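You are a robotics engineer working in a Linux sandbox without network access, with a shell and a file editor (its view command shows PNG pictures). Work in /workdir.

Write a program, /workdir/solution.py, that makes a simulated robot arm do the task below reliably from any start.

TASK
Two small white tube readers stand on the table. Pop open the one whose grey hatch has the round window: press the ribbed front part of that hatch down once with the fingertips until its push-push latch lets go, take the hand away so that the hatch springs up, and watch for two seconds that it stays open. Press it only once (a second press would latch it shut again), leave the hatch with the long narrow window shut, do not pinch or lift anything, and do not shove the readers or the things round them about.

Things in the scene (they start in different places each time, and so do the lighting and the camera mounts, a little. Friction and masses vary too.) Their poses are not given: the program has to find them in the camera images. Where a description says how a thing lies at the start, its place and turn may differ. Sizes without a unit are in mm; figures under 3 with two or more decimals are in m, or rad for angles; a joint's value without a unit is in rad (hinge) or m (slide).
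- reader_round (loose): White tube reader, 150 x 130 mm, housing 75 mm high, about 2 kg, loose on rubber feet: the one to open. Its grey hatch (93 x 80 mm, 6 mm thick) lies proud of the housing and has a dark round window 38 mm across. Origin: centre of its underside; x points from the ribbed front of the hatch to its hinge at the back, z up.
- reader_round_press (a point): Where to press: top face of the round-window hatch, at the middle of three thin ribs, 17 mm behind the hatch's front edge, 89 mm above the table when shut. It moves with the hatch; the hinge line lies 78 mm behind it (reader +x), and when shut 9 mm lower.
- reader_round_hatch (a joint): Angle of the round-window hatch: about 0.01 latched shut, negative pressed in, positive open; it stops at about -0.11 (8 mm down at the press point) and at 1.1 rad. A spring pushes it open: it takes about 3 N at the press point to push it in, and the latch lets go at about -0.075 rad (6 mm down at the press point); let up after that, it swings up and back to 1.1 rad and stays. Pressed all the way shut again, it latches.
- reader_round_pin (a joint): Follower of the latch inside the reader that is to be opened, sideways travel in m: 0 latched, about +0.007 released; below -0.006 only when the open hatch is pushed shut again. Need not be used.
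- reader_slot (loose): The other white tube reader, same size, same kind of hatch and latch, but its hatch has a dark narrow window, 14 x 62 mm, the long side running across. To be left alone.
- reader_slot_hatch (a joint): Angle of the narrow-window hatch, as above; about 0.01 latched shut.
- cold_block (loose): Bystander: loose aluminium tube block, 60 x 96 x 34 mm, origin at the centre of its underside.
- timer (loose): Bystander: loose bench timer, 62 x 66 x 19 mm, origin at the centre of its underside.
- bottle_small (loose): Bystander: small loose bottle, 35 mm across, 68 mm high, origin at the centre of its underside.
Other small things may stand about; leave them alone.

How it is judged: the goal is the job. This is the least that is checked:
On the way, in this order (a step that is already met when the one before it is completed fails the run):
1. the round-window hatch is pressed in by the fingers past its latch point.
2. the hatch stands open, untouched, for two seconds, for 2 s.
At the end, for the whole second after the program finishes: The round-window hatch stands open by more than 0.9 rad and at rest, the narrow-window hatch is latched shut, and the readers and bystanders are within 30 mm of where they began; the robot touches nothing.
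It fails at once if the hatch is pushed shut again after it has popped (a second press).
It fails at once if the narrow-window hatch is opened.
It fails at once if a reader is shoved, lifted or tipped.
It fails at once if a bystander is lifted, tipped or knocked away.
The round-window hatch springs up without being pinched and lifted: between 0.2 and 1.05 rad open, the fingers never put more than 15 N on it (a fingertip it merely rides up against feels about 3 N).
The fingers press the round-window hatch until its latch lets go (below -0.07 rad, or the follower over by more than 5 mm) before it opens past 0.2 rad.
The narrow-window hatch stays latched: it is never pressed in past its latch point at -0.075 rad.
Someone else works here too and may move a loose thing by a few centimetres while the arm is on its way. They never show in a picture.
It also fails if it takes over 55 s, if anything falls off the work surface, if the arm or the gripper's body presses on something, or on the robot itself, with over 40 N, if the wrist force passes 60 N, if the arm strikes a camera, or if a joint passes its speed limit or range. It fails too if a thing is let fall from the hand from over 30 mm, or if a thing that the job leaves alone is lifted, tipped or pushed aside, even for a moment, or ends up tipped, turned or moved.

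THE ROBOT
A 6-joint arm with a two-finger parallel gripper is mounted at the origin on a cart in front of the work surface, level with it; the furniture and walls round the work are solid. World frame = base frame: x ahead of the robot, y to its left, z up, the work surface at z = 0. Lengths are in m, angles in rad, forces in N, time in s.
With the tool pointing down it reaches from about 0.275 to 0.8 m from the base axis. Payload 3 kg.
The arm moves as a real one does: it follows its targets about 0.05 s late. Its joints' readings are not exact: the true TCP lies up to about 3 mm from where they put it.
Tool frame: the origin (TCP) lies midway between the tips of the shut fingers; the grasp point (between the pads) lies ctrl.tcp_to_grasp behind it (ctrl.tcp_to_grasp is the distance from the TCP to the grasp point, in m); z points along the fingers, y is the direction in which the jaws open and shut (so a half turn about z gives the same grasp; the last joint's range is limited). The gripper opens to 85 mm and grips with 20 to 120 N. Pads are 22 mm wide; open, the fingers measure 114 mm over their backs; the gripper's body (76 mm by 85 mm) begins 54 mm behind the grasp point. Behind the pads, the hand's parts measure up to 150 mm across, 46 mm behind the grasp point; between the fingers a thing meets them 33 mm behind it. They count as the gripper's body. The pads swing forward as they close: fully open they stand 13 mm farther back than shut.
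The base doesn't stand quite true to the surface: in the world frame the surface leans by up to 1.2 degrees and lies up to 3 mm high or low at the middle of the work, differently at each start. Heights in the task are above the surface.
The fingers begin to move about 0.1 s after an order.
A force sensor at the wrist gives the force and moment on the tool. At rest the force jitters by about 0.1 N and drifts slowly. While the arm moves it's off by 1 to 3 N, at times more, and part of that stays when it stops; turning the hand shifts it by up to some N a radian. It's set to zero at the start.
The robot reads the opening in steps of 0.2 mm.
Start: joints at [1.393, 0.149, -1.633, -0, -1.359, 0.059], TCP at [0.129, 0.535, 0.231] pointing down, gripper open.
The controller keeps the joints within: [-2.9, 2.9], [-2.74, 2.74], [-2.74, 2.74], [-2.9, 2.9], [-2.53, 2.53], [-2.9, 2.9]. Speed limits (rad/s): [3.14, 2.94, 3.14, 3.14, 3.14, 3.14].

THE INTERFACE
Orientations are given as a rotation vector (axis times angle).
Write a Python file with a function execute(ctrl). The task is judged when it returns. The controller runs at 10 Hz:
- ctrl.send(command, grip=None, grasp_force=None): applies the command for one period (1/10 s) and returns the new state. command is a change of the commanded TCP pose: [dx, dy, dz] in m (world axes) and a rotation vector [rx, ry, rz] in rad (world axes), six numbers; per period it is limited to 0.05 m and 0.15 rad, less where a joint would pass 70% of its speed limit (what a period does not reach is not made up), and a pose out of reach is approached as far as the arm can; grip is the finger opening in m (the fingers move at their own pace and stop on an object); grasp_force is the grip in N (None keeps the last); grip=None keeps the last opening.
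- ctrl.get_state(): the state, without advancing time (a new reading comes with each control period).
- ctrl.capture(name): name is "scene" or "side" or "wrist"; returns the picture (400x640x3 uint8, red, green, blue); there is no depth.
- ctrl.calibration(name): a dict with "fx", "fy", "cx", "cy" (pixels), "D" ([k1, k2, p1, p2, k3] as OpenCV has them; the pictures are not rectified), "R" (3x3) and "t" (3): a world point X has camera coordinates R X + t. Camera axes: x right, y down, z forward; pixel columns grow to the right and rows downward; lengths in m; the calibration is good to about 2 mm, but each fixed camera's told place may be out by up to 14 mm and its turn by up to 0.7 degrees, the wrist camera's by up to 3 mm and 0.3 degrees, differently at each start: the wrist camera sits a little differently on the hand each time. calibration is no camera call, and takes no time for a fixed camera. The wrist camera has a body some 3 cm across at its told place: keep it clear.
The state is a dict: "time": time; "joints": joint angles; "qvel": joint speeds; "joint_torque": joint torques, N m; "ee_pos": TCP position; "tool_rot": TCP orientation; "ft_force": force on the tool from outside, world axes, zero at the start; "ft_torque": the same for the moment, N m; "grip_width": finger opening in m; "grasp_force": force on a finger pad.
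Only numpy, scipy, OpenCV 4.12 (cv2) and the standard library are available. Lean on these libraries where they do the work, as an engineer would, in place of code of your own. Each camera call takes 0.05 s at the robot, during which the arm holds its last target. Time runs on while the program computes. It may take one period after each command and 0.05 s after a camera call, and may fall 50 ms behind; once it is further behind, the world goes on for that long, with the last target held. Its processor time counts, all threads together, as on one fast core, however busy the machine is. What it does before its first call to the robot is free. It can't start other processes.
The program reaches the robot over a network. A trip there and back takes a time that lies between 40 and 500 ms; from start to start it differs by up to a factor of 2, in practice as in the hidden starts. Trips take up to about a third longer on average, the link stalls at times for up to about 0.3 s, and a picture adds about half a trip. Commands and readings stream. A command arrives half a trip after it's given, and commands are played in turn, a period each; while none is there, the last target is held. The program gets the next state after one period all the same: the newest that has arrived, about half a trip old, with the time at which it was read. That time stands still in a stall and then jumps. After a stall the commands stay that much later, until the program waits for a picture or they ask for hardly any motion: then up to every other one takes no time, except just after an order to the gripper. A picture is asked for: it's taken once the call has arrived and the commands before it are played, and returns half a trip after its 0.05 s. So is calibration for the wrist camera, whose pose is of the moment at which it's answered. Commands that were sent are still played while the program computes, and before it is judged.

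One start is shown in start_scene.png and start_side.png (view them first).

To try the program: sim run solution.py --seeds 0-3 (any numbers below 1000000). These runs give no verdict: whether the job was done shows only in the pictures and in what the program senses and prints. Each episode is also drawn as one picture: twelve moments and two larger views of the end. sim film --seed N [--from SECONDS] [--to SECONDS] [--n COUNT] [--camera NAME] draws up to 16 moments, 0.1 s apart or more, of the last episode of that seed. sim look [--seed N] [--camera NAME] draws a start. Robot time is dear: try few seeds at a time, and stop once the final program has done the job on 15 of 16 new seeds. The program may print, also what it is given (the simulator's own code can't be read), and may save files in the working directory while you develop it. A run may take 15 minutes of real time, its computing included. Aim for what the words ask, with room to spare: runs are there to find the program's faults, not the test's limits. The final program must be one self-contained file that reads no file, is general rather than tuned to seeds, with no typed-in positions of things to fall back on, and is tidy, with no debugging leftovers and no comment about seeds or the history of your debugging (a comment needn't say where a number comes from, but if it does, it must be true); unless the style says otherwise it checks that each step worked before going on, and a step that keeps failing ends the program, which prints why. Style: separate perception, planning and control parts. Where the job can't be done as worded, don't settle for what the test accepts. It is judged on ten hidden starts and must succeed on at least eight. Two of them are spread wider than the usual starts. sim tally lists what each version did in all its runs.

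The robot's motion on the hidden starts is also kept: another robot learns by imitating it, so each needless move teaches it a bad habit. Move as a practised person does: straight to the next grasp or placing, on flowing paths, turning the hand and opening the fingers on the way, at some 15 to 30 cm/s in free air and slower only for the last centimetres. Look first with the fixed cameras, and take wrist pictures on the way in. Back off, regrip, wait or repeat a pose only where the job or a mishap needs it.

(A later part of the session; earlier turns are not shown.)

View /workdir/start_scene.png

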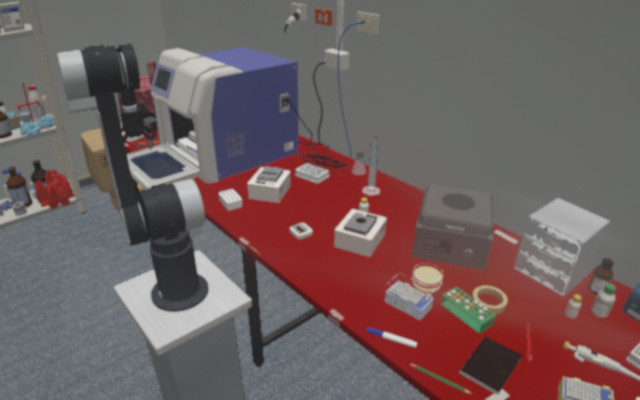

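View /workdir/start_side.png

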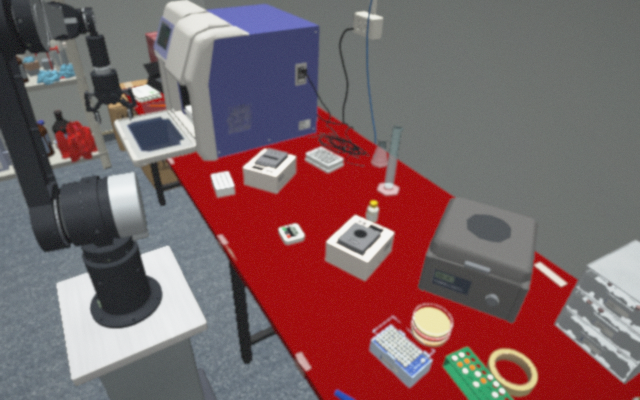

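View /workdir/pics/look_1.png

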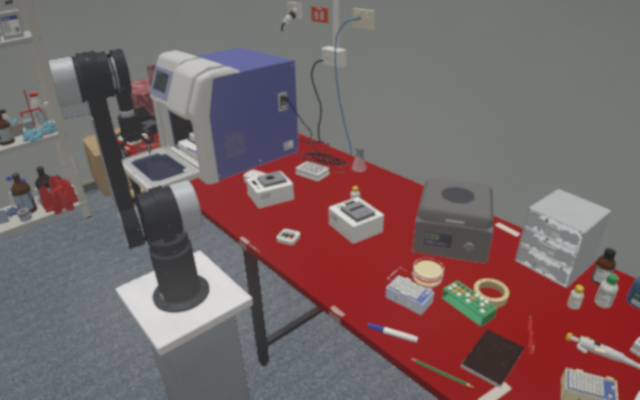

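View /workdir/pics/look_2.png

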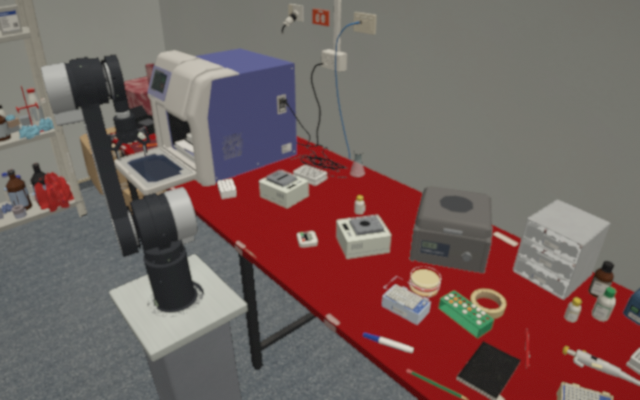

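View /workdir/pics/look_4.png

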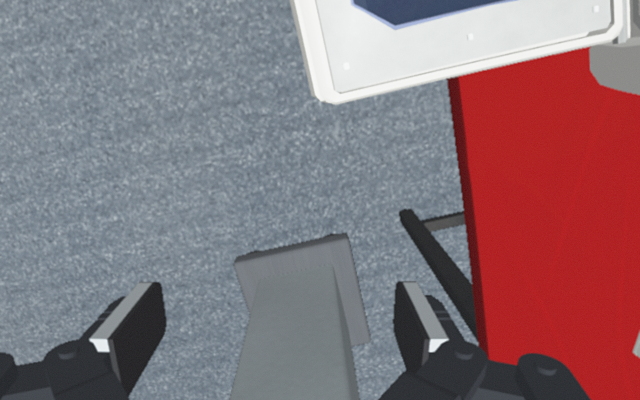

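```bash
cd /workdir; mkdir -p data; cat > grab.py <<'E'
import numpy as np, pickle, time
def execute(ctrl):
    d={'s':ctrl.get_state()}
    for n in ('scene','side','wrist'):
        d[n]=(ctrl.capture(n),ctrl.calibration(n)); print(n, ctrl.get_state()['time'])
    print(d['s'],ctrl.tcp_to_grasp)
    for n in ('scene','side','wrist'): print(n,d[n][1])
    pickle.dump(d,open('data/g_%d.pkl'%(time.time()*1000),'wb'))
E
sim run grab.py --seeds 0-1; ls data pics
```

```text
seed 0: ran (3.35 s)
  peaks (forces smoothed over 0.04 s; joint_speed as a share of its limit): {'wrist_N': 0.04, 'joint_speed': 0.0}
  printed:
    scene 0.3833
    side 0.9417
    wrist 1.85
    {'time': 0.0, 'joints': array([ 1.39289652e+00,  1.49610823e-01, -1.63353407e+00,  8.13399257e-05,
           -1.35949357e+00,  5.88897631e-02]), 'qvel': array([ 0.00076733, -0.00038706, -0.00139469, -0.00063558, -0.00088359,
            0.00031737]), 'joint_torque': array([ 1.73363745e-03, -3.50028016e+01,  2.00694787e+01, -7.19604712e-01,
           -4.31675180e-02,  1.10080171e-02]), 'ee_pos': array([0.12894273, 0.5344229 , 0.23075226]), 'tool_rot': array([ 2.46780108e+00,  1.94308330e+00, -1.31128169e-03]), 'ft_force': array([0., 0., 0.]), 'ft_torque': array([-3.55651279e-05, -5.00412712e-04,  3.02704854e-04]), 'grasp_force': 0.0, 'grip_width': 0.085383} 0.0187
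    scene {'fx': 449.71794369916665, 'fy': 449.71794369916665, 'cx': 317.1542989143775, 'cy': 197.18204339308346, 'D': array([-0.11513797,  0.        ,  0.        ,  0.        ,  0.        ]), 'R': array([[ 0.74888669, -0.66133628, -0.0424624 ],
           [-0.34919509, -0.33934157, -0.87344724],
           [ 0.56323309,  0.66894067, -0.48506377]]), 't': array([-0.40820242,  0.300322  ,  1.33863164])}
    side {'fx': 421.9208760648789, 'fy': 421.9208760648789, 'cx': 312.88981551858444, 'cy': 195.75414583551554, 'D': array([-0.03055594,  0.        ,  0.        ,  0.        ,  0.        ]), 'R': array([[ 0.80921916, -0.58656212, -0.03330521],
           [-0.35244067, -0.43930759, -0.82631375],
           [ 0.47005311,  0.68040702, -0.56222447]]), 't': array([-0.44683472,  0.29758749,  1.0397493 ])}
    wrist {'fx': 393.4799131710169, 'fy': 393.4799131710169, 'cx': 310.50987596913245, 'cy': 208.0852624779048, 'D': array([-0.05108363,  0.        ,  0.        ,  0.        ,  0.        ]), 'R': array([[ 9.72199821e-01, -2.34152170e-01,  5.19653904e-04],
           [-2.23962717e-01, -9.29241056e-01,  2.93856701e-01],
           [-6.83243003e-02, -2.85803815e-01, -9.55849345e-01]]), 't': array([-0.01299323,  0.48655016,  0.53989574])}
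seed 1: ran (2.88 s)
  peaks (forces smoothed over 0.04 s; joint_speed as a share of its limit): {'wrist_N': 0.02, 'joint_speed': 0.0}
  printed:
    scene 0.3
    side 0.7167
    wrist 1.4333
    {'time': 0.0, 'joints': array([ 1.39291878e+00,  1.49607065e-01, -1.63354363e+00,  8.02598324e-05,
           -1.35949776e+00,  5.89024278e-02]), 'qvel': array([-0.00023256,  0.00031449, -0.00118985,  0.00014845,  0.00192801,
            0.00117912]), 'joint_torque': array([-4.09809962e-01, -3.44847411e+01,  2.53829337e+01, -7.47661824e-01,
            2.01364231e-02,  2.56105217e-02]), 'ee_pos': array([0.12893025, 0.53442061, 0.23074967]), 'tool_rot': array([ 2.46778570e+00,  1.94309082e+00, -1.32189052e-03]), 'ft_force': array([0., 0., 0.]), 'ft_torque': array([0.00580007, 0.00386649, 0.00218553]), 'grasp_force': 0.0, 'grip_width': 0.085383} 0.0187
    scene {'fx': 449.71794369916665, 'fy': 449.71794369916665, 'cx': 317.1542989143775, 'cy': 197.18204339308346, 'D': array([-0.11513797,  0.        ,  0.        ,  0.        ,  0.        ]), 'R': array([[ 0.75737245, -0.65277678, -0.01641512],
           [-0.33660002, -0.36874594, -0.86644495],
           [ 0.55954214,  0.66174686, -0.49900269]]), 't': array([-0.42442957,  0.30842462,  1.31235821])}
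    side {'fx': 421.9208760648789, 'fy': 421.9208760648789, 'cx': 312.88981551858444, 'cy': 195.75414583551554, 'D': array([-0.03055594,  0.        ,  0.        ,  0.        ,  0.        ]), 'R': array([[ 0.81459526, -0.57956643, -0.02318031],
           [-0.36682543, -0.48380199, -0.79459093],
           [ 0.44930354,  0.65577313, -0.60670251]]), 't': array([-0.46566291,  0.28601354,  1.05689057])}
    wrist {'fx': 393.4799131710169, 'fy': 393.4799131710169, 'cx': 310.50987596913245, 'cy': 208.0852624779048, 'D': array([-0.05108363,  0.        ,  0.        ,  0.        ,  0.        ]), 'R': array([[ 9.72203664e-01, -2.34136220e-01,  5.16037619e-04],
           [-2.23946402e-01, -9.29244830e-01,  2.93857203e-01],
           [-6.83230893e-02, -2.85804614e-01, -9.55849192e-01]]), 't': array([-0.01299026,  0.48654637,  0.53989877])}
2 run
data:
g_1799214291192.pkl
g_1799214291730.pkl

pics:
look_1.png
look_2.png
look_3.png
look_4.png
```

```bash
cd /workdir; cat > an.py <<'E'
import numpy as np, pickle, glob, cv2
from scipy.spatial.transform import Rotation as Ro
np.set_printoptions(precision=4,suppress=True)
rows=[]
for f in sorted(glob.glob('data/g_*.pkl')):
    d=pickle.load(open(f,'rb')); s=d['s']
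    Rt=Ro.from_rotvec(s['tool_rot']).as_matrix(); c=d['wrist'][1]
    print(Rt); print('cam in tool',Rt.T@(-c['R'].T@c['t']-s['ee_pos'])); print(Rt.T@c['R'].T)
    row=[]
    for n in('scene','side'):
        im,c=d[n]; print(n,-c['R'].T@c['t'])
        xs=np.arange(0.1,0.9,.001); ys=np.arange(0.6,-0.3,-.001)
        X,Y=np.meshgrid(xs,ys); P=np.stack([X,Y,0*X+.087],-1).reshape(-1,3)
        K=np.array([[c['fx'],0,c['cx']],[0,c['fy'],c['cy']],[0,0,1]])
        uv=cv2.projectPoints(P,cv2.Rodrigues(c['R'])[0],c['t'],K,c['D'])[0].reshape(*X.shape,2).astype('f')
        row.append(cv2.remap(im,uv,None,cv2.INTER_CUBIC))
    rows.append(np.hstack(row))
cv2.imwrite('v.png',np.vstack(rows)[...,::-1])
E
python3 an.py
```

View /workdir/v.png

```text
[[ 0.2346  0.9721 -0.0003]
 [ 0.9721 -0.2346 -0.001 ]
 [-0.0011 -0.     -1.    ]]
cam in tool [ 0.0738  0.0125 -0.1424]
[[ 0.0005 -0.9562 -0.2928]
 [ 1.      0.0003  0.0006]
 [-0.0005 -0.2928  0.9562]]
scene [-0.3091 -1.0318  0.9151]
side [ 0.0094 -0.8246  0.8577]
[[ 0.2346  0.9721 -0.0003]
 [ 0.9721 -0.2346 -0.001 ]
 [-0.001  -0.     -1.    ]]
cam in tool [ 0.0738  0.0125 -0.1424]
[[ 0.0005 -0.9562 -0.2929]
 [ 1.      0.0003  0.0006]
 [-0.0005 -0.2929  0.9562]]
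scene [-0.3434 -1.0635  0.8943]
side [-0.0223 -0.8388  0.8156]
```

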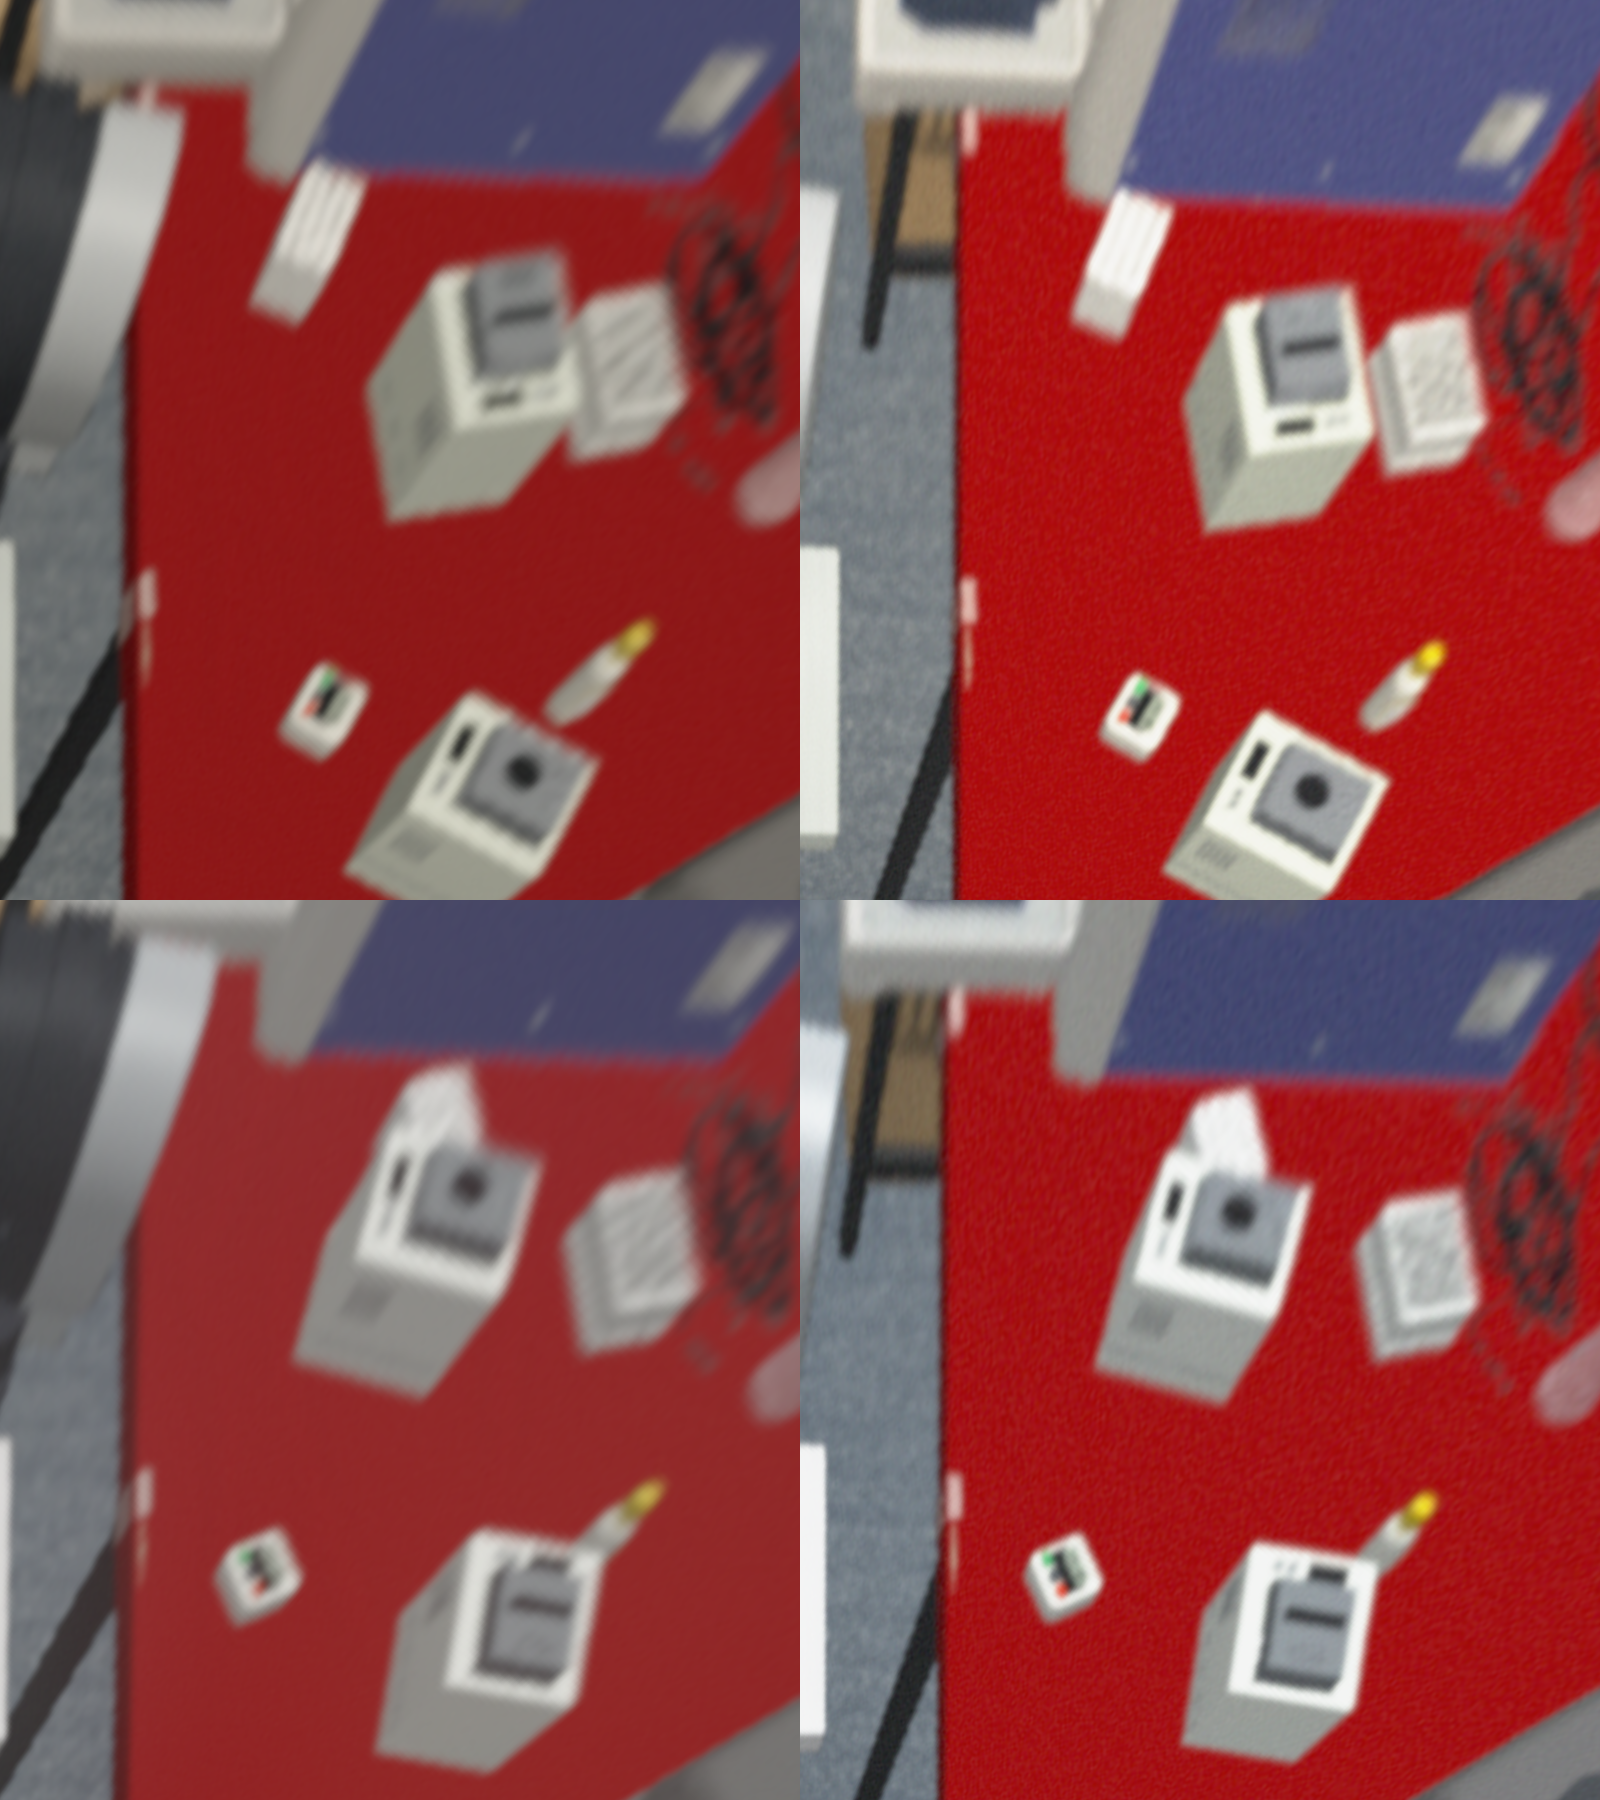

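```bash
cd /workdir; cat > survey.py <<'E'
import numpy as np, pickle, time
from scipy.spatial.transform import Rotation as Ro
def down(y): return Ro.from_euler('z',y)*Ro.from_euler('x',np.pi)
def execute(ctrl):
    s=ctrl.get_state(); P=[s['ee_pos'].copy(),Ro.from_rotvec(s['tool_rot'])]; out=[]; log=[]
    def go(p,y,T):
        p0,r0=P; n=int(T*10); rv=(down(y)*r0.inv()).as_rotvec(); d=np.array(p)-p0
        u=np.linspace(0,1,n+1); u=u**3*(10-15*u+6*u*u)
        for k in np.diff(u): log.append(ctrl.send(np.r_[d*k,rv*k],grip=0.0))
        P[:]=np.array(p),down(y)
        im=ctrl.capture('wrist'); s=ctrl.get_state(); c=ctrl.calibration('wrist'); s2=ctrl.get_state()
        print(p,s['time'],s['ee_pos'],s2['time'],s2['ee_pos'],s['joints'],s['ft_force'],s['grip_width'])
        out.append((im,c,s2))
    go([.53,.28,.2],-.26,2.5)
    go([.53,.28,.125],-.26,1)
    go([.50,.29,.14],1.0,1.8)
    go([.62,-.09,.14],-1.7,3.5)
    pickle.dump((out,log),open('data/survey.pkl','wb'))
E
sim run survey.py --seeds 0; python3 -c "
import pickle,cv2,numpy as np
o,l=pickle.load(open('data/survey.pkl','rb'))
i=[x[0] for x in o]
cv2.imwrite('v.png',np.vstack([np.hstack(i[:2]),np.hstack(i[2:])])[...,::-1])
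np.set_printoptions(precision=4,suppress=True)
for s in l[:38]: print(round(s['time'],3),s['ee_pos'],s['ft_force'],s['grip_width'])
"
```

View /workdir/v.png

```text
seed 0: ran (14.04 s)
  peaks (forces smoothed over 0.04 s; joint_speed as a share of its limit): {'wrist_N': 1.36, 'joint_speed': 0.39}
  printed:
    [0.53, 0.28, 0.2] 2.9333 [0.5299016  0.2803988  0.20050399] 3.3167 [0.52996528 0.28043606 0.20068318] [ 5.40660293e-01  2.95184647e-01 -1.52495295e+00  7.68466289e-05
     -1.32047138e+00  8.01066169e-01] [ 2.24638047 -3.27260779 -0.26153364] 0.0
    [0.53, 0.28, 0.125] 4.975 [0.53012715 0.28000363 0.12521258] 5.35 [0.53013269 0.2800038  0.12521359] [ 5.40654976e-01  3.58765778e-01 -1.60285405e+00 -1.45329642e-03
     -1.17991162e+00  8.01069552e-01] [ 2.08733185 -3.28381554 -0.30427999] 0.0
    [0.5, 0.29, 0.14] 7.7583 [0.50066877 0.28972244 0.14009063] 8.1083 [0.50007084 0.29025293 0.14044282] [ 5.80624031e-01  2.90923177e-01 -1.65619409e+00 -1.24559221e-04
     -1.19308209e+00 -4.18399838e-01] [ 0.85800023  0.18737883 -0.02390346] 0.0
    [0.62, -0.09, 0.14] 12.1667 [ 0.61992529 -0.08921986  0.14048274] 12.575 [ 0.62007288 -0.08923069  0.14046957] [-9.14175757e-02  4.10907821e-01 -1.50242442e+00  3.52765296e-04
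     -1.22837732e+00  1.60889797e+00] [-0.69534264 -5.47123392 -0.21987768] 0.0
seed 0 drawn, picture: /workdir/pics/film_3_0.png
1 run
0.0 [0.1289 0.5344 0.2308] [0. 0. 0.] 0.085383
0.008 [0.1289 0.5344 0.2307] [-0.2322 -0.0295  0.0563] 0.085383
0.133 [0.1289 0.5344 0.2307] [-0.1561 -0.156   0.1089] 0.085383
0.225 [0.1289 0.5344 0.2307] [ 0.1927  0.0434 -0.1275] 0.085383
0.317 [0.1289 0.5344 0.2307] [-0.0468 -0.1074 -0.0898] 0.08299799999999999
0.408 [0.1289 0.5344 0.2307] [-0.3639 -0.2003  0.1904] 0.07091399999999999
0.5 [0.131  0.5337 0.2314] [-0.2773  0.3351  0.2388] 0.057876
0.633 [0.139  0.5277 0.2309] [-1.0619  1.1458 -0.6249] 0.037523999999999995
0.708 [0.1466 0.5229 0.23  ] [-1.4514 -0.3248  0.3607] 0.025598999999999997
0.833 [0.1638 0.5123 0.2286] [-1.8461 -0.5124  0.1759] 0.005882999999999999
0.933 [0.1812 0.5012 0.2274] [-0.3671 -0.3178 -1.7301] 0.0
1.0 [0.1946 0.4927 0.2264] [ 0.7347  0.3067 -1.0831] 0.0
1.092 [0.2153 0.4796 0.2249] [0.3195 0.0428 0.0404] 0.0
1.233 [0.2516 0.4565 0.2223] [ 0.8971  0.4037 -0.3714] 0.0
1.333 [0.2797 0.4386 0.2203] [-0.7915 -0.0437 -1.1046] 0.0
1.417 [0.3043 0.4231 0.22  ] [ 0.8115 -0.6079 -1.8246] 0.0
1.5 [0.3283 0.4059 0.2186] [2.462  0.6903 0.469 ] 0.0
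1.625 [0.3642 0.3807 0.2143] [ 2.2249 -0.1234  1.5167] 0.0
1.7 [0.3859 0.3671 0.2128] [ 2.1287 -1.4422 -0.2241] 0.0
1.8 [0.4136 0.3497 0.2109] [ 1.0351 -1.055  -0.5587] 0.0
1.9 [0.4391 0.3336 0.209 ] [ 3.0604 -2.6662 -0.0185] 0.0
2.025 [0.4672 0.3158 0.2068] [ 3.6117 -2.4812 -0.7987] 0.0
2.133 [0.4875 0.3034 0.2052] [ 3.627  -4.193   0.6453] 0.0
2.233 [0.4998 0.2968 0.2041] [ 1.6373 -2.2034  0.2944] 0.0
2.3 [0.5089 0.2925 0.2035] [ 2.3423 -1.9875  0.8018] 0.0
3.375 [0.53   0.2804 0.2007] [ 2.1665 -3.3569 -0.2593] 0.0
3.508 [0.5301 0.2802 0.2007] [ 2.4166 -3.1179 -0.5075] 0.0
3.558 [0.5302 0.28   0.2008] [ 2.1713 -3.3685 -0.1775] 0.0
3.725 [0.5302 0.28   0.2008] [ 1.8498 -3.204  -0.2578] 0.0
3.775 [0.5302 0.28   0.2007] [ 2.1348 -3.3075  0.0864] 0.0
3.917 [0.5301 0.2799 0.199 ] [ 1.8299 -3.361  -0.5103] 0.0
4.017 [0.5322 0.2812 0.1943] [ 1.9827 -2.1638  1.1168] 0.0
4.092 [0.5321 0.2812 0.1857] [ 2.4754 -3.6406  0.5645] 0.0
4.208 [0.5307 0.2803 0.1683] [ 3.2012 -3.6044  0.1819] 0.0
4.325 [0.5301 0.28   0.1547] [ 1.3347 -3.2205  0.2578] 0.0
5.45 [0.5301 0.28   0.1252] [ 2.0399 -3.1496 -0.0076] 0.0
5.517 [0.5301 0.28   0.1252] [ 1.9242 -3.3097  0.0024] 0.0
5.65 [0.5301 0.28   0.1252] [ 1.9353 -3.115   0.0593] 0.0
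```

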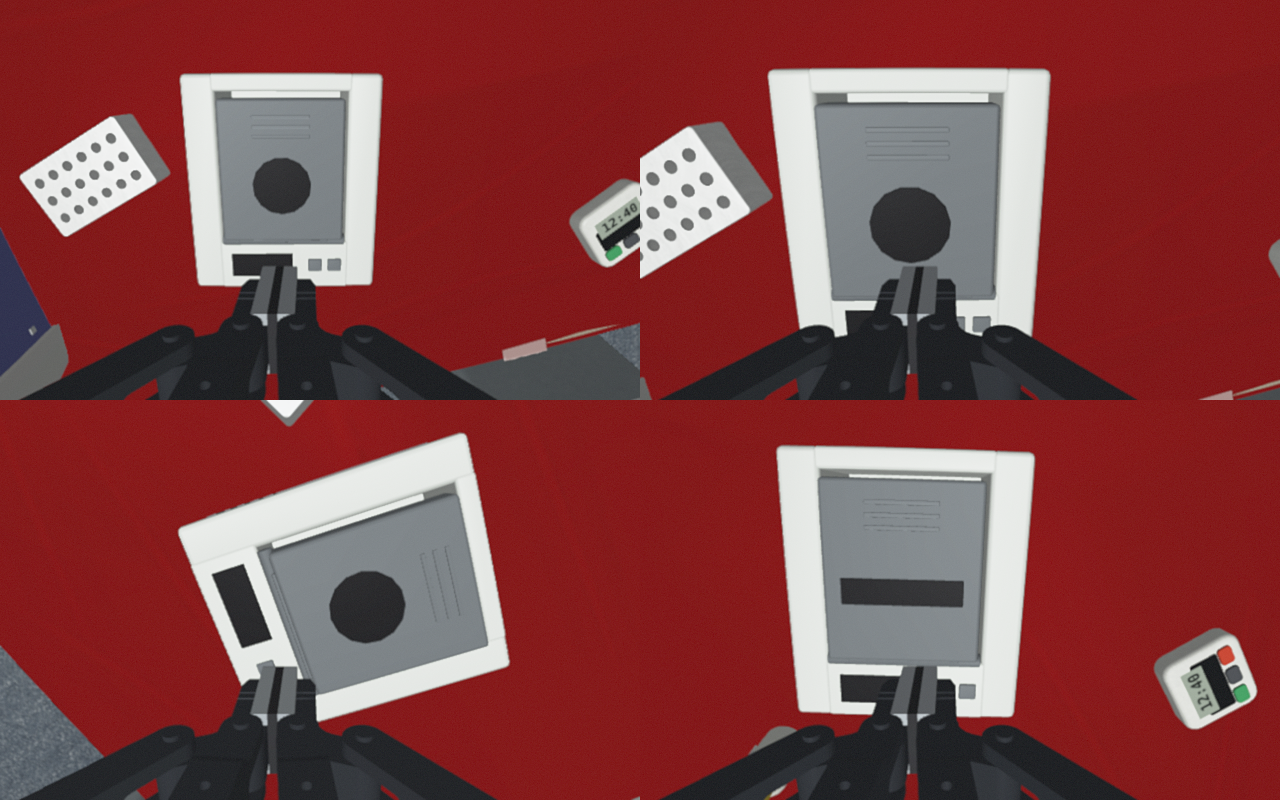

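```bash
cd /workdir; cat > an2.py <<'E'
import numpy as np, pickle, cv2
o,l=pickle.load(open('data/survey.pkl','rb'))
def rect(im,c,cx,cy,yaw,z,res=.00025,h=.1):
    a=np.arange(-h,h,res); U,V=np.meshgrid(a,-a)
    X=cx+U*np.cos(yaw)-V*np.sin(yaw); Y=cy+U*np.sin(yaw)+V*np.cos(yaw)
    P=np.stack([X,Y,0*X+z],-1).reshape(-1,3)
    K=np.array([[c['fx'],0,c['cx']],[0,c['fy'],c['cy']],[0,0,1]])
    uv=cv2.projectPoints(P,cv2.Rodrigues(c['R'])[0],c['t'],K,c['D'])[0].reshape(*X.shape,2).astype('f')
    return cv2.remap(im,uv,None,cv2.INTER_CUBIC)
i=[rect(im,c,.55,.29,-.26,.089) for im,c,s in o[:3]]+[rect(*o[3][:2],.62,-.12,-1.7,.089)]
cv2.imwrite('v.png',np.vstack([np.hstack(i[:2]),np.hstack(i[2:])])[...,::-1])
E
python3 an2.py
```

View /workdir/v.png

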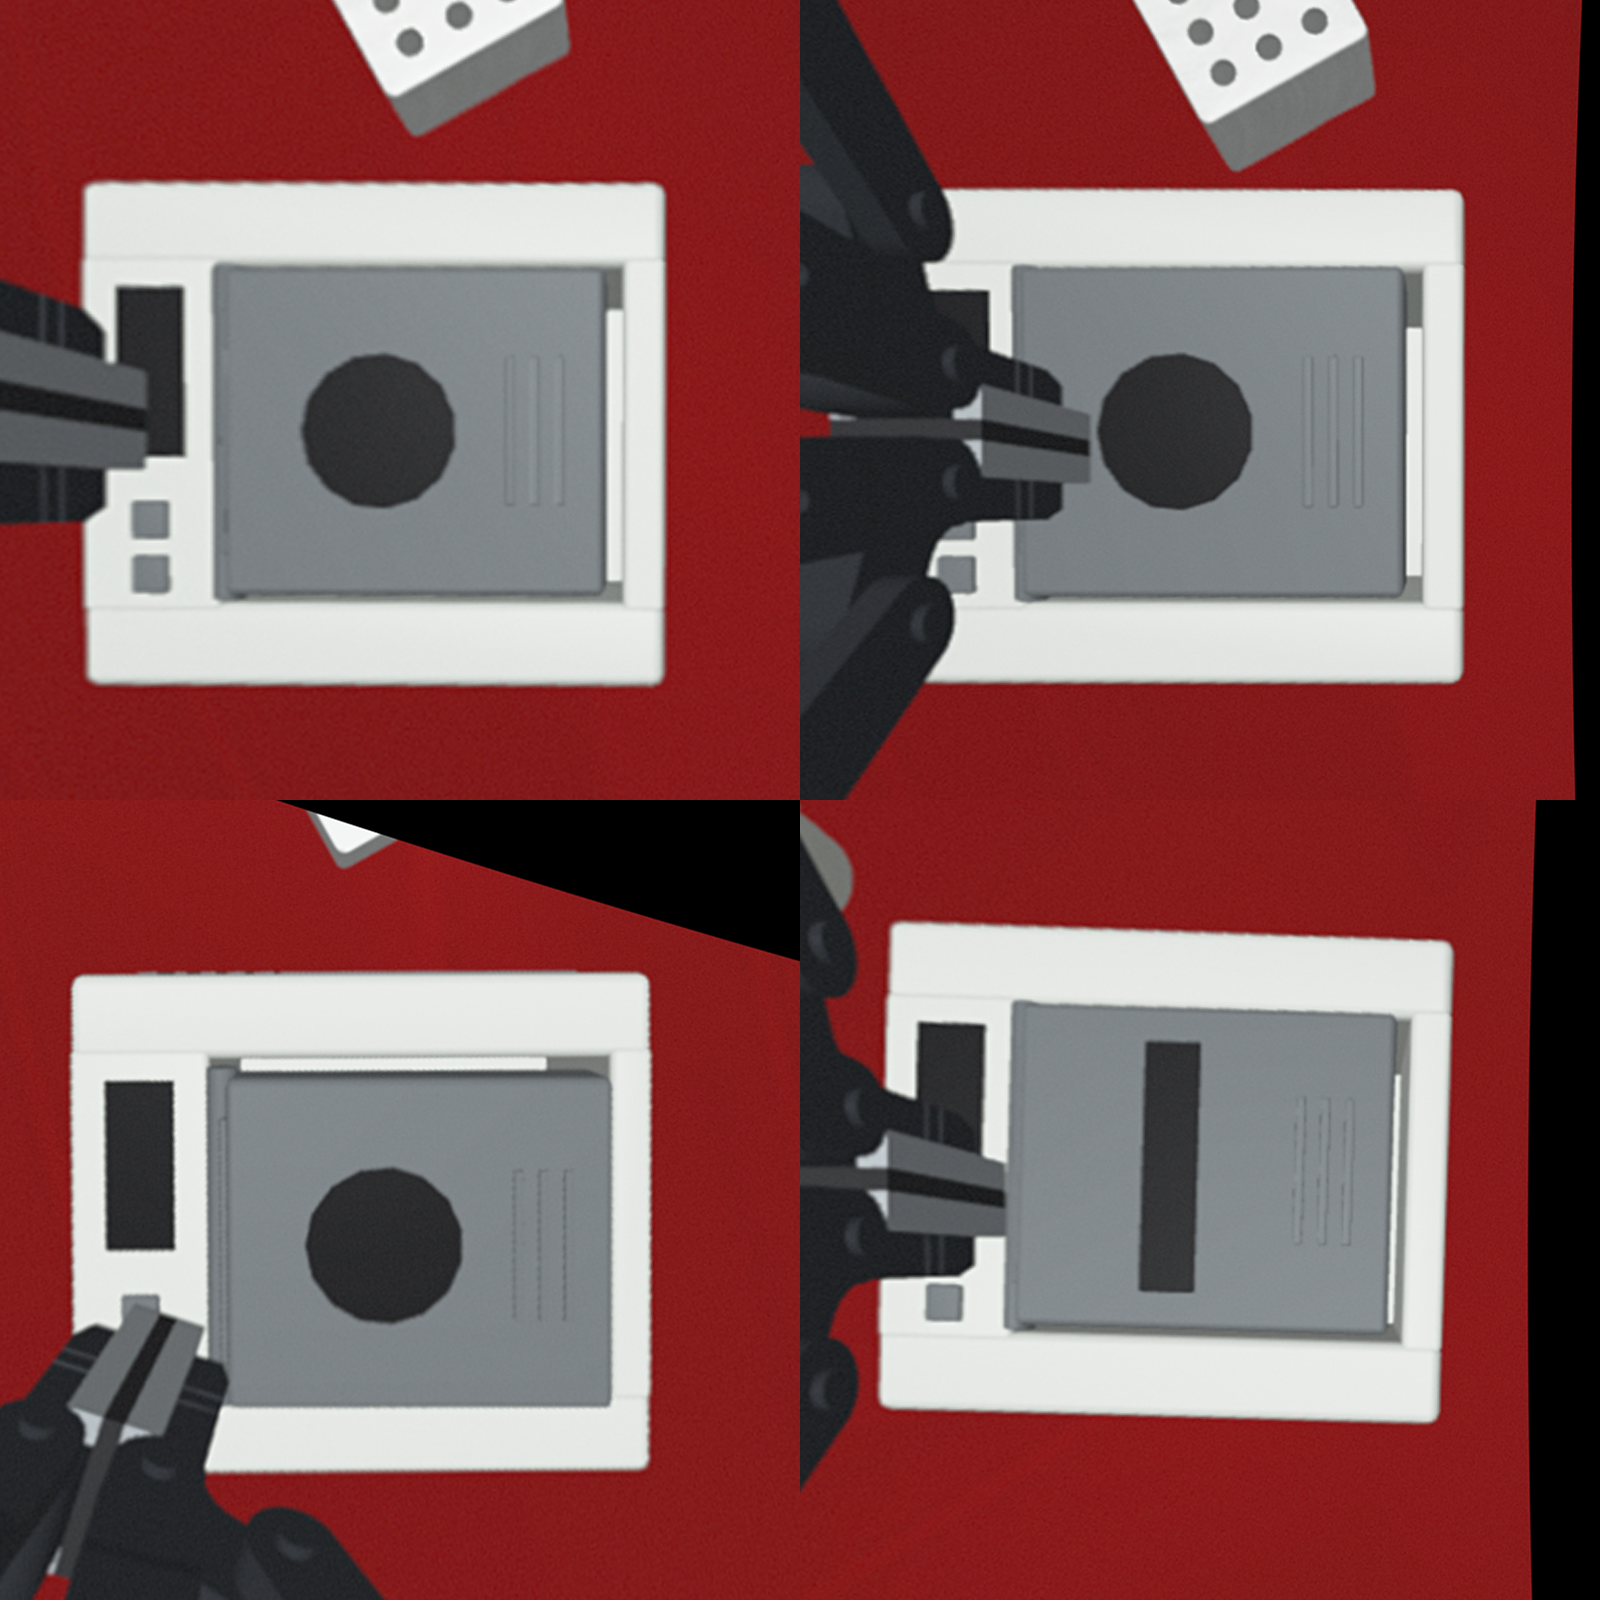

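```bash
cd /workdir; cat > an3.py <<'E'
import numpy as np, pickle, cv2, glob
d=pickle.load(open(sorted(glob.glob('data/g_*.pkl'))[1],'rb'))
a=cv2.resize(d['scene'][0][30:210,100:320],None,fx=4,fy=4,interpolation=cv2.INTER_CUBIC)
b=cv2.resize(d['side'][0][0:180,100:320],None,fx=4,fy=4,interpolation=cv2.INTER_CUBIC)
cv2.imwrite('v.png',np.hstack([a,b])[...,::-1])
E
python3 an3.py
```

View /workdir/v.png

View /workdir/pics/film_3_0.png

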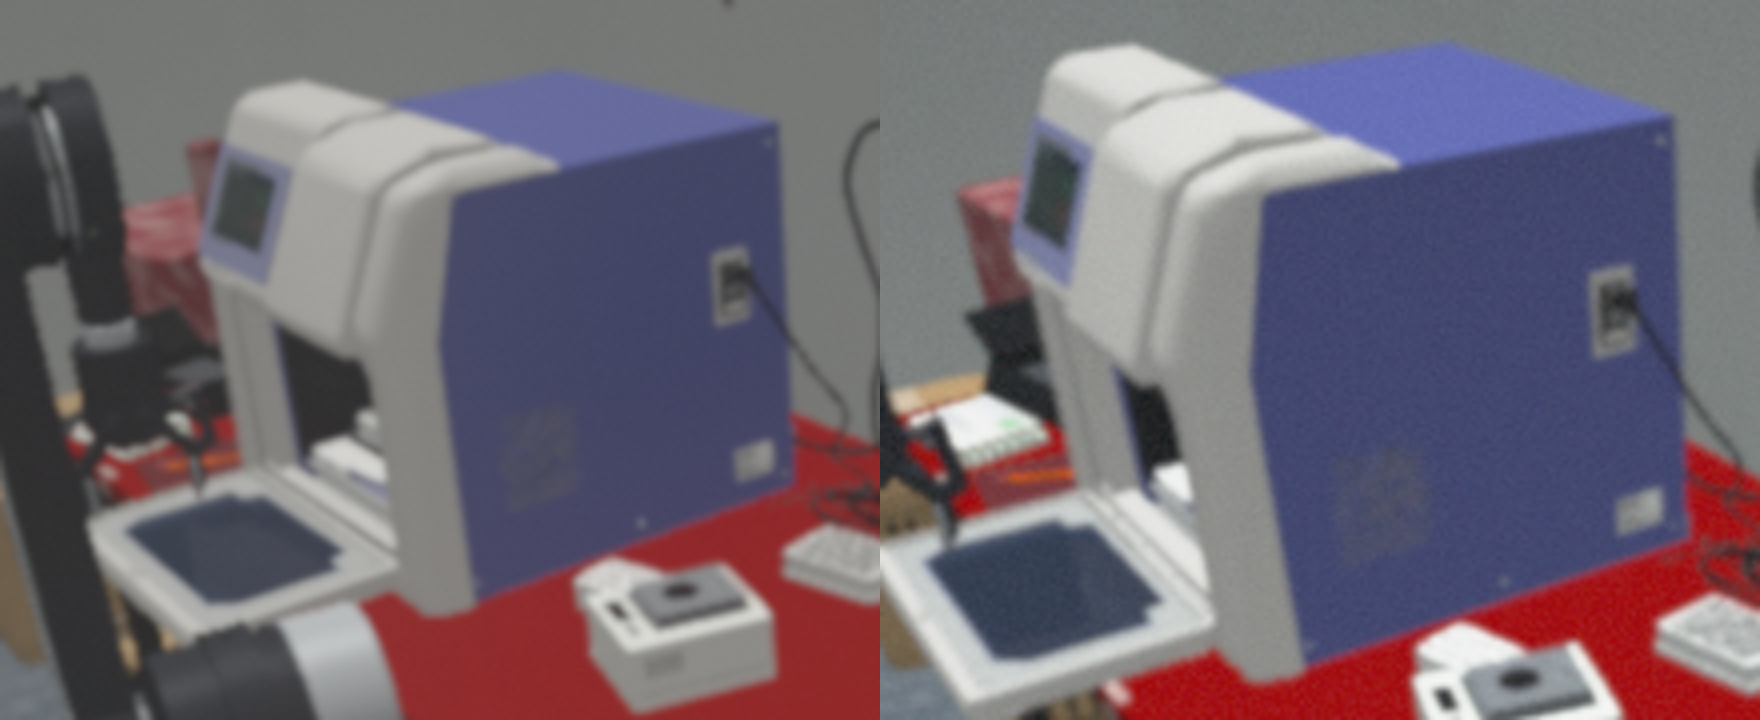

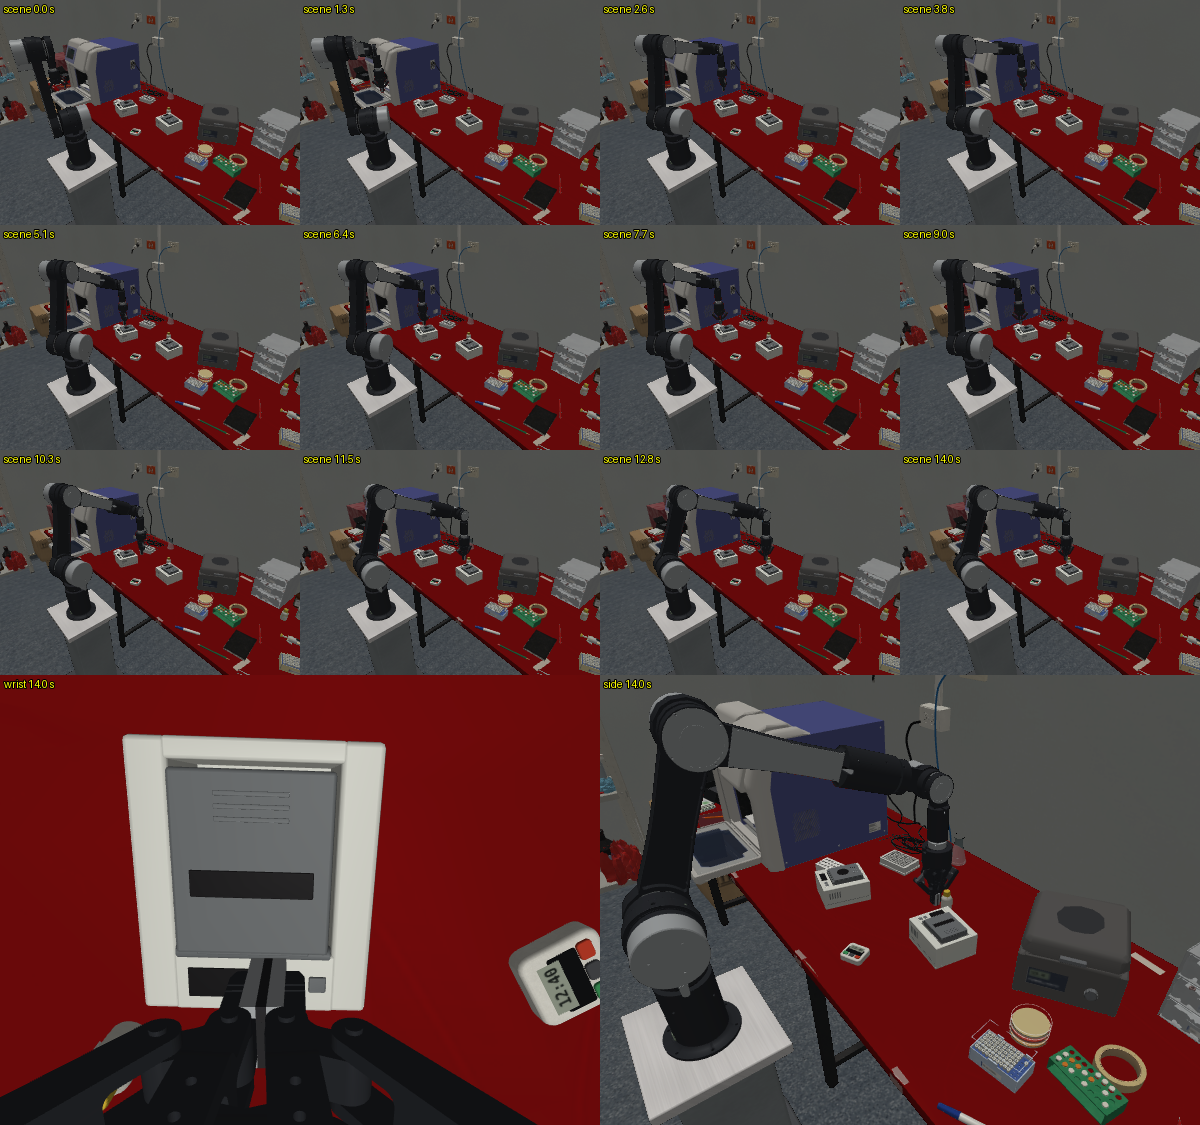

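```bash
cd /workdir; cat > part1.py <<'E'
"""Pop open the tube reader whose hatch has the round window.

Perception fits a model of the reader to the pictures, planning turns the
reader's pose into hand poses and paths, and control plays the paths and does
the force-guarded press.  Units are m, rad, N and s.
"""
from dataclasses import dataclass

import cv2
import numpy as np
from scipy.optimize import least_squares
from scipy.spatial.transform import Rotation

cv2.setNumThreads(1)


class StepFailed(Exception):
    """A step could not be done; the message says why."""


# ---------------------------------------------------------------------------
# The reader, in its own frame (x from the ribs to the hinge, z up)
# ---------------------------------------------------------------------------

def rectangle(x0, x1, y0, y1, z):
    """Corners of a level rectangle, anticlockwise from above."""
    return np.array([[x0, y0, z], [x1, y0, z], [x1, y1, z], [x0, y1, z]])


def disc(centre, radius, corners=28):
    angle = np.linspace(0, 2 * np.pi, corners, endpoint=False)
    return centre + radius * np.c_[np.cos(angle), np.sin(angle), 0 * angle]


HOUSING_Z, HATCH_Z = 0.075, 0.089
PRESS_POINT = np.array([-0.043, 0.0, HATCH_Z])
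HINGE = np.array([0.035, 0.0, 0.080])
WINDOW_CENTRE = np.array([-0.0045, 0.0, HATCH_Z])
WINDOW_RADIUS = 0.019

HOUSING = rectangle(-0.075, 0.075, -0.065, 0.065, HOUSING_Z)
WELL = rectangle(-0.065, 0.040, -0.045, 0.045, HOUSING_Z)
DISPLAY = rectangle(0.049, 0.067, -0.038, 0.006, HOUSING_Z + 0.001)
HATCH_TOP = rectangle(-0.060, 0.033, -0.040, 0.040, HATCH_Z)
HATCH_UNDERSIDE = HATCH_TOP - [0, 0, 0.006]
ROUND_WINDOW = disc(WINDOW_CENTRE, WINDOW_RADIUS)
NARROW_WINDOW = rectangle(-0.007, 0.007, -0.031, 0.031, 0.0) + WINDOW_CENTRE

WHITE, GREY, SHADE, DARK = 225, 125, 85, 45


@dataclass
class ReaderPose:
    origin: np.ndarray
    yaw: float

    @classmethod
    def from_window(cls, window, yaw):
        return cls(window - cls(np.zeros(3), yaw).to_world(WINDOW_CENTRE), yaw)

    def to_world(self, points):
        c, s = np.cos(self.yaw), np.sin(self.yaw)
        return points @ np.array([[c, s, 0], [-s, c, 0], [0, 0, 1]]) + self.origin

    @property
    def press_point(self):
        return self.to_world(PRESS_POINT)

    @property
    def front(self):
        """Unit vector from the hinge towards the ribs."""
        return -np.array([np.cos(self.yaw), np.sin(self.yaw), 0.0])


# ---------------------------------------------------------------------------
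# Perception
# ---------------------------------------------------------------------------

# The part of the wrist picture that the shut fingers and the hand may cover.
HAND_OUTLINE = np.array([[0, 385], [170, 310], [222, 312], [228, 268], [248, 254],
                         [312, 254], [328, 270], [334, 316], [385, 312], [560, 399],
                         [0, 399]], np.int32)


class Picture:
    """A calibrated picture, reduced to its whiteness (the least of R, G and B)."""

    def __init__(self, image, calibration, hidden=None):
        c = calibration
        self.whiteness = image.min(axis=2).astype(np.float32)
        self.visible = np.ones(image.shape[:2], np.float32)
        if hidden is not None:
            cv2.fillPoly(self.visible, [hidden], 0.0)
        self.R, self.t = np.asarray(c["R"], float), np.asarray(c["t"], float)
        self.K = np.array([[c["fx"], 0, c["cx"]], [0, c["fy"], c["cy"]], [0, 0, 1]])
        self.D = np.asarray(c["D"], float)
        self.eye = -self.R.T @ self.t
        height, width = self.whiteness.shape
        maps = cv2.initUndistortRectifyMap(self.K, self.D, None, self.K,
                                           (width, height), cv2.CV_32FC1)
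        self.whiteness = cv2.remap(self.whiteness, *maps, cv2.INTER_LINEAR)
        self.visible = cv2.remap(self.visible, *maps, cv2.INTER_LINEAR)

    def project(self, points):
        pixels = (points @ self.R.T + self.t) @ self.K.T
        return pixels[..., :2] / pixels[..., 2:]

    def sample(self, pixels):
        """Whiteness and visibility at a 2-D array of pixel positions."""
        pixels = pixels.astype(np.float32)
        return (cv2.remap(self.whiteness, pixels, None, cv2.INTER_LINEAR),
                cv2.remap(self.visible, pixels, None, cv2.INTER_LINEAR) > 0.99)


class TopView:
    """A square of the plane of the shut hatches, resampled from a picture."""

    CELL = 0.002

    def __init__(self, picture, centre, half_width):
        self.eye, self.z = picture.eye, centre[2]
        self.corner = centre[:2] - half_width
        steps = np.arange(round(2 * half_width / self.CELL) + 1) * self.CELL
        self.x, self.y = np.meshgrid(self.corner[0] + steps, self.corner[1] + steps)
        grid = np.dstack([self.x, self.y, np.full_like(self.x, self.z)])
        self.whiteness, self.visible = picture.sample(picture.project(grid))

    def fill(self, canvas, polygon, value):
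        """Draw a convex world polygon where the camera sees it in this plane."""
        rays = polygon - self.eye
        hits = self.eye[:2] + rays[:, :2] * (self.z - self.eye[2]) / rays[:, 2:]
        cells = np.round((hits - self.corner) / self.CELL * 16).astype(np.int32)
        cv2.fillConvexPoly(canvas, cv2.convexHull(cells), value, cv2.LINE_8, 4)

    def likeness(self, pose, window):
        """Correlation with a drawing of a shut reader that has the given window."""
        canvas = np.zeros_like(self.whiteness)
        self.fill(canvas, pose.to_world(HOUSING), WHITE)
        self.fill(canvas, pose.to_world(DISPLAY), DARK)
        self.fill(canvas, pose.to_world(WELL), GREY)
        self.fill(canvas, pose.to_world(np.r_[HATCH_TOP, HATCH_UNDERSIDE]), SHADE)
        self.fill(canvas, pose.to_world(HATCH_TOP), GREY)
        self.fill(canvas, pose.to_world(window), DARK)
        used = (canvas > 0) & self.visible
        if used.sum() < 0.4 * np.count_nonzero(canvas):
            return 0.0
        drawn = cv2.GaussianBlur(canvas, (0, 0), 1.0)
        return float(cv2.matchTemplate(self.whiteness[used], drawn[used],
                                       cv2.TM_CCOEFF_NORMED)[0, 0])


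def dark_discs(picture, centre, half_width, count=4):
    """Places within reach that look most like a round window in a hatch."""
    view = TopView(picture, centre, half_width)
    margin = round(0.034 / view.CELL)
    template = np.full((2 * margin + 1,) * 2, GREY, np.float32)
    cv2.circle(template, (margin, margin), round(WINDOW_RADIUS / view.CELL), DARK, -1)
    template = cv2.GaussianBlur(template, (0, 0), 1.0)
    score = np.pad(cv2.matchTemplate(view.whiteness, template, cv2.TM_CCOEFF_NORMED), margin)
    reach = np.hypot(view.x, view.y)
    peaks = ((score == cv2.dilate(score, np.ones((15, 15), np.uint8))) & (score > 0.4)
             & view.visible & (reach > 0.25) & (reach < 0.88))
    best = np.argsort(-score[peaks])[:count]
    return [np.array([x, y, view.z]) for x, y in zip(view.x[peaks][best], view.y[peaks][best])]


def search_reader(picture, centre, half_width):
    """The best round-window reader in a square: (likeness, pose), or None."""
    found = []
    for window in dark_discs(picture, centre, half_width):
        view = TopView(picture, window, 0.12)

        def best_of(yaws, shape):
            return max((view.likeness(ReaderPose.from_window(window, yaw), shape), yaw)
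                       for yaw in yaws)

        _, yaw = best_of(np.radians(np.arange(0, 360, 12)), ROUND_WINDOW)
        score, yaw = best_of(yaw + np.radians(np.arange(-9, 10, 3)), ROUND_WINDOW)
        if score > 0.6 and score > best_of([yaw], NARROW_WINDOW)[0]:
            found.append((score, ReaderPose.from_window(window, yaw)))
    return max(found, key=lambda item: item[0], default=None)


def outline_samples(polygon, per_side, brighter_outside):
    """Points along a level polygon, with unit normals towards the brighter side."""
    sides = np.roll(polygon, -1, axis=0) - polygon
    along = np.linspace(0, 1, per_side + 2)[1:-1]
    points = polygon[:, None] + along[None, :, None] * sides[:, None]
    normals = np.cross(sides, [0, 0, 1 if brighter_outside else -1])
    normals /= np.linalg.norm(normals, axis=1, keepdims=True)
    return points.reshape(-1, 3), np.repeat(normals, per_side, axis=0)


EDGES = [outline_samples(HOUSING, 20, False), outline_samples(DISPLAY, 5, True),
         outline_samples(ROUND_WINDOW, 1, True)]
EDGE_POINTS, EDGE_NORMALS = (np.vstack(part) for part in zip(*EDGES))


def find_edges(picture, pose, span):
    """Look across each model edge, up to span pixels, for the step in the picture."""
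    pixels = picture.project(pose.to_world(EDGE_POINTS))
    tangents = picture.project(pose.to_world(
        EDGE_POINTS + 0.001 * np.cross(EDGE_NORMALS, [0, 0, 1]))) - pixels
    normals = np.c_[tangents[:, 1], -tangents[:, 0]]
    normals /= np.linalg.norm(normals, axis=1, keepdims=True)
    offsets = np.arange(-span, span + 0.1, 0.25)
    profile, visible = picture.sample(pixels[:, None] + offsets[:, None] * normals[:, None])
    step = profile[:, 8:] - profile[:, :-8]
    seen = visible.all(axis=1)
    found = seen & (step.max(axis=1) > 20)
    targets = pixels + offsets[4:-4][step.argmax(axis=1), None] * normals
    return targets, normals, seen, found


def refine_reader(picture, pose):
    """Fit place, height and turn to the edges in a wrist picture; None if they do not fit."""
    for span in (14, 7, 4):
        targets, normals, seen, found = find_edges(picture, pose, span)
        if found.sum() < 30:
            return None

        def misfit(p):
            pixels = picture.project(ReaderPose(p[:3], p[3]).to_world(EDGE_POINTS[found]))
            return ((pixels - targets[found]) * normals[found]).sum(axis=1)

        fit = least_squares(misfit, np.r_[pose.origin, pose.yaw], loss="soft_l1",
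                            f_scale=0.7, x_scale=[1, 1, 1, 15], max_nfev=20)
        pose = ReaderPose(fit.x[:3], fit.x[3])
    DBG.append((seen.sum(), found.sum(), np.sum(np.abs(fit.fun) < 1.5), fit.fun.std()))
    return pose if np.sum(np.abs(fit.fun) < 1.5) > 0.7 * seen.sum() else None
DBG=[]
E
cat > t1.py <<'E'
from part1 import *
import pickle,glob,time
np.set_printoptions(precision=4,suppress=True)
for f in sorted(glob.glob('data/g_*.pkl')):
    d=pickle.load(open(f,'rb'))
    for n in('scene','side'):
        t=time.process_time(); r=search_reader(Picture(*d[n]),np.array([.5,0,HATCH_Z]),.5); print(n,r,time.process_time()-t)
o,l=pickle.load(open('data/survey.pkl','rb'))
for im,c,s in o:
    t=time.process_time();p=Picture(im,c,HAND_OUTLINE); r=search_reader(p,np.r_[s['ee_pos'][:2],HATCH_Z],.2); print(r,time.process_time()-t)
    if r: 
        q=refine_reader(p,r[1]); print('  ',q,DBG[-1],time.process_time()-t)
        if q:
            tg,nm,se,fo=find_edges(p,q,4); e=((p.project(q.to_world(EDGE_POINTS))-tg)*nm).sum(1); e[~fo]=np.nan
            print(np.nanmean(e[:80].reshape(4,-1),1),np.nanmean(e[80:100].reshape(4,-1),1),np.nanmean(e[100:].reshape(4,-1),1))
E
python3 t1.py 2>&1 | grep -v -i warn
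```

```text
  print(np.nanmean(e[:80].reshape(4,-1),1),np.nanmean(e[80:100].reshape(4,-1),1),np.nanmean(e[100:].reshape(4,-1),1))
scene (0.8657598495483398, ReaderPose(origin=array([ 0.6161, -0.1717,  0.    ]), yaw=np.float64(2.617993877991494))) 1.912900271
side (0.8063895106315613, ReaderPose(origin=array([ 0.606, -0.19 ,  0.   ]), yaw=np.float64(2.670353755551324))) 1.8580044200000003
scene (0.862611711025238, ReaderPose(origin=array([0.5617, 0.3112, 0.    ]), yaw=np.float64(2.879793265790644))) 1.8844148920000006
side (0.8688424229621887, ReaderPose(origin=array([0.5317, 0.2852, 0.    ]), yaw=np.float64(2.879793265790644))) 1.878732833
(0.9311368465423584, ReaderPose(origin=array([0.5376, 0.2856, 0.    ]), yaw=np.float64(2.879793265790644))) 1.235243518999999
   ReaderPose(origin=array([0.5396, 0.2846, 0.0049]), yaw=np.float64(2.8808256769585907)) (np.int64(97), np.int64(97), np.int64(97), np.float64(0.3409007580093661)) 1.246036278
[ 0.0625  0.2143 -0.1875  0.0625] [-0.125    nan    nan    nan] [-0.0714  0.1071  0.5     0.2143]
(0.9292814135551453, ReaderPose(origin=array([0.5378, 0.2852, 0.    ]), yaw=np.float64(2.879793265790644))) 0.6554453599999999
   ReaderPose(origin=array([0.5393, 0.2845, 0.0047]), yaw=np.float64(2.88024306630229)) (np.int64(75), np.int64(75), np.int64(75), np.float64(0.4598289393625299)) 0.6639211060000001
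[ 0.0147     nan -0.2647  0.25  ] [nan nan nan nan] [-0.5833  0.1071  0.75    0.1875]
(0.8970454931259155, ReaderPose(origin=array([0.5397, 0.2814, 0.    ]), yaw=np.float64(2.879793265790644))) 0.38814825900000116
   ReaderPose(origin=array([0.5389, 0.2845, 0.0063]), yaw=np.float64(2.889538916080967)) (np.int64(111), np.int64(111), np.int64(92), np.float64(1.130443575888223)) 0.3958374649999996
[ 0.725   0.7292 -0.8409 -0.5125] [ 0.8   1.05 -0.25 -0.65] [-0.5357 -1.6071  1.0714  2.25  ]
None 0.7319511549999991
```

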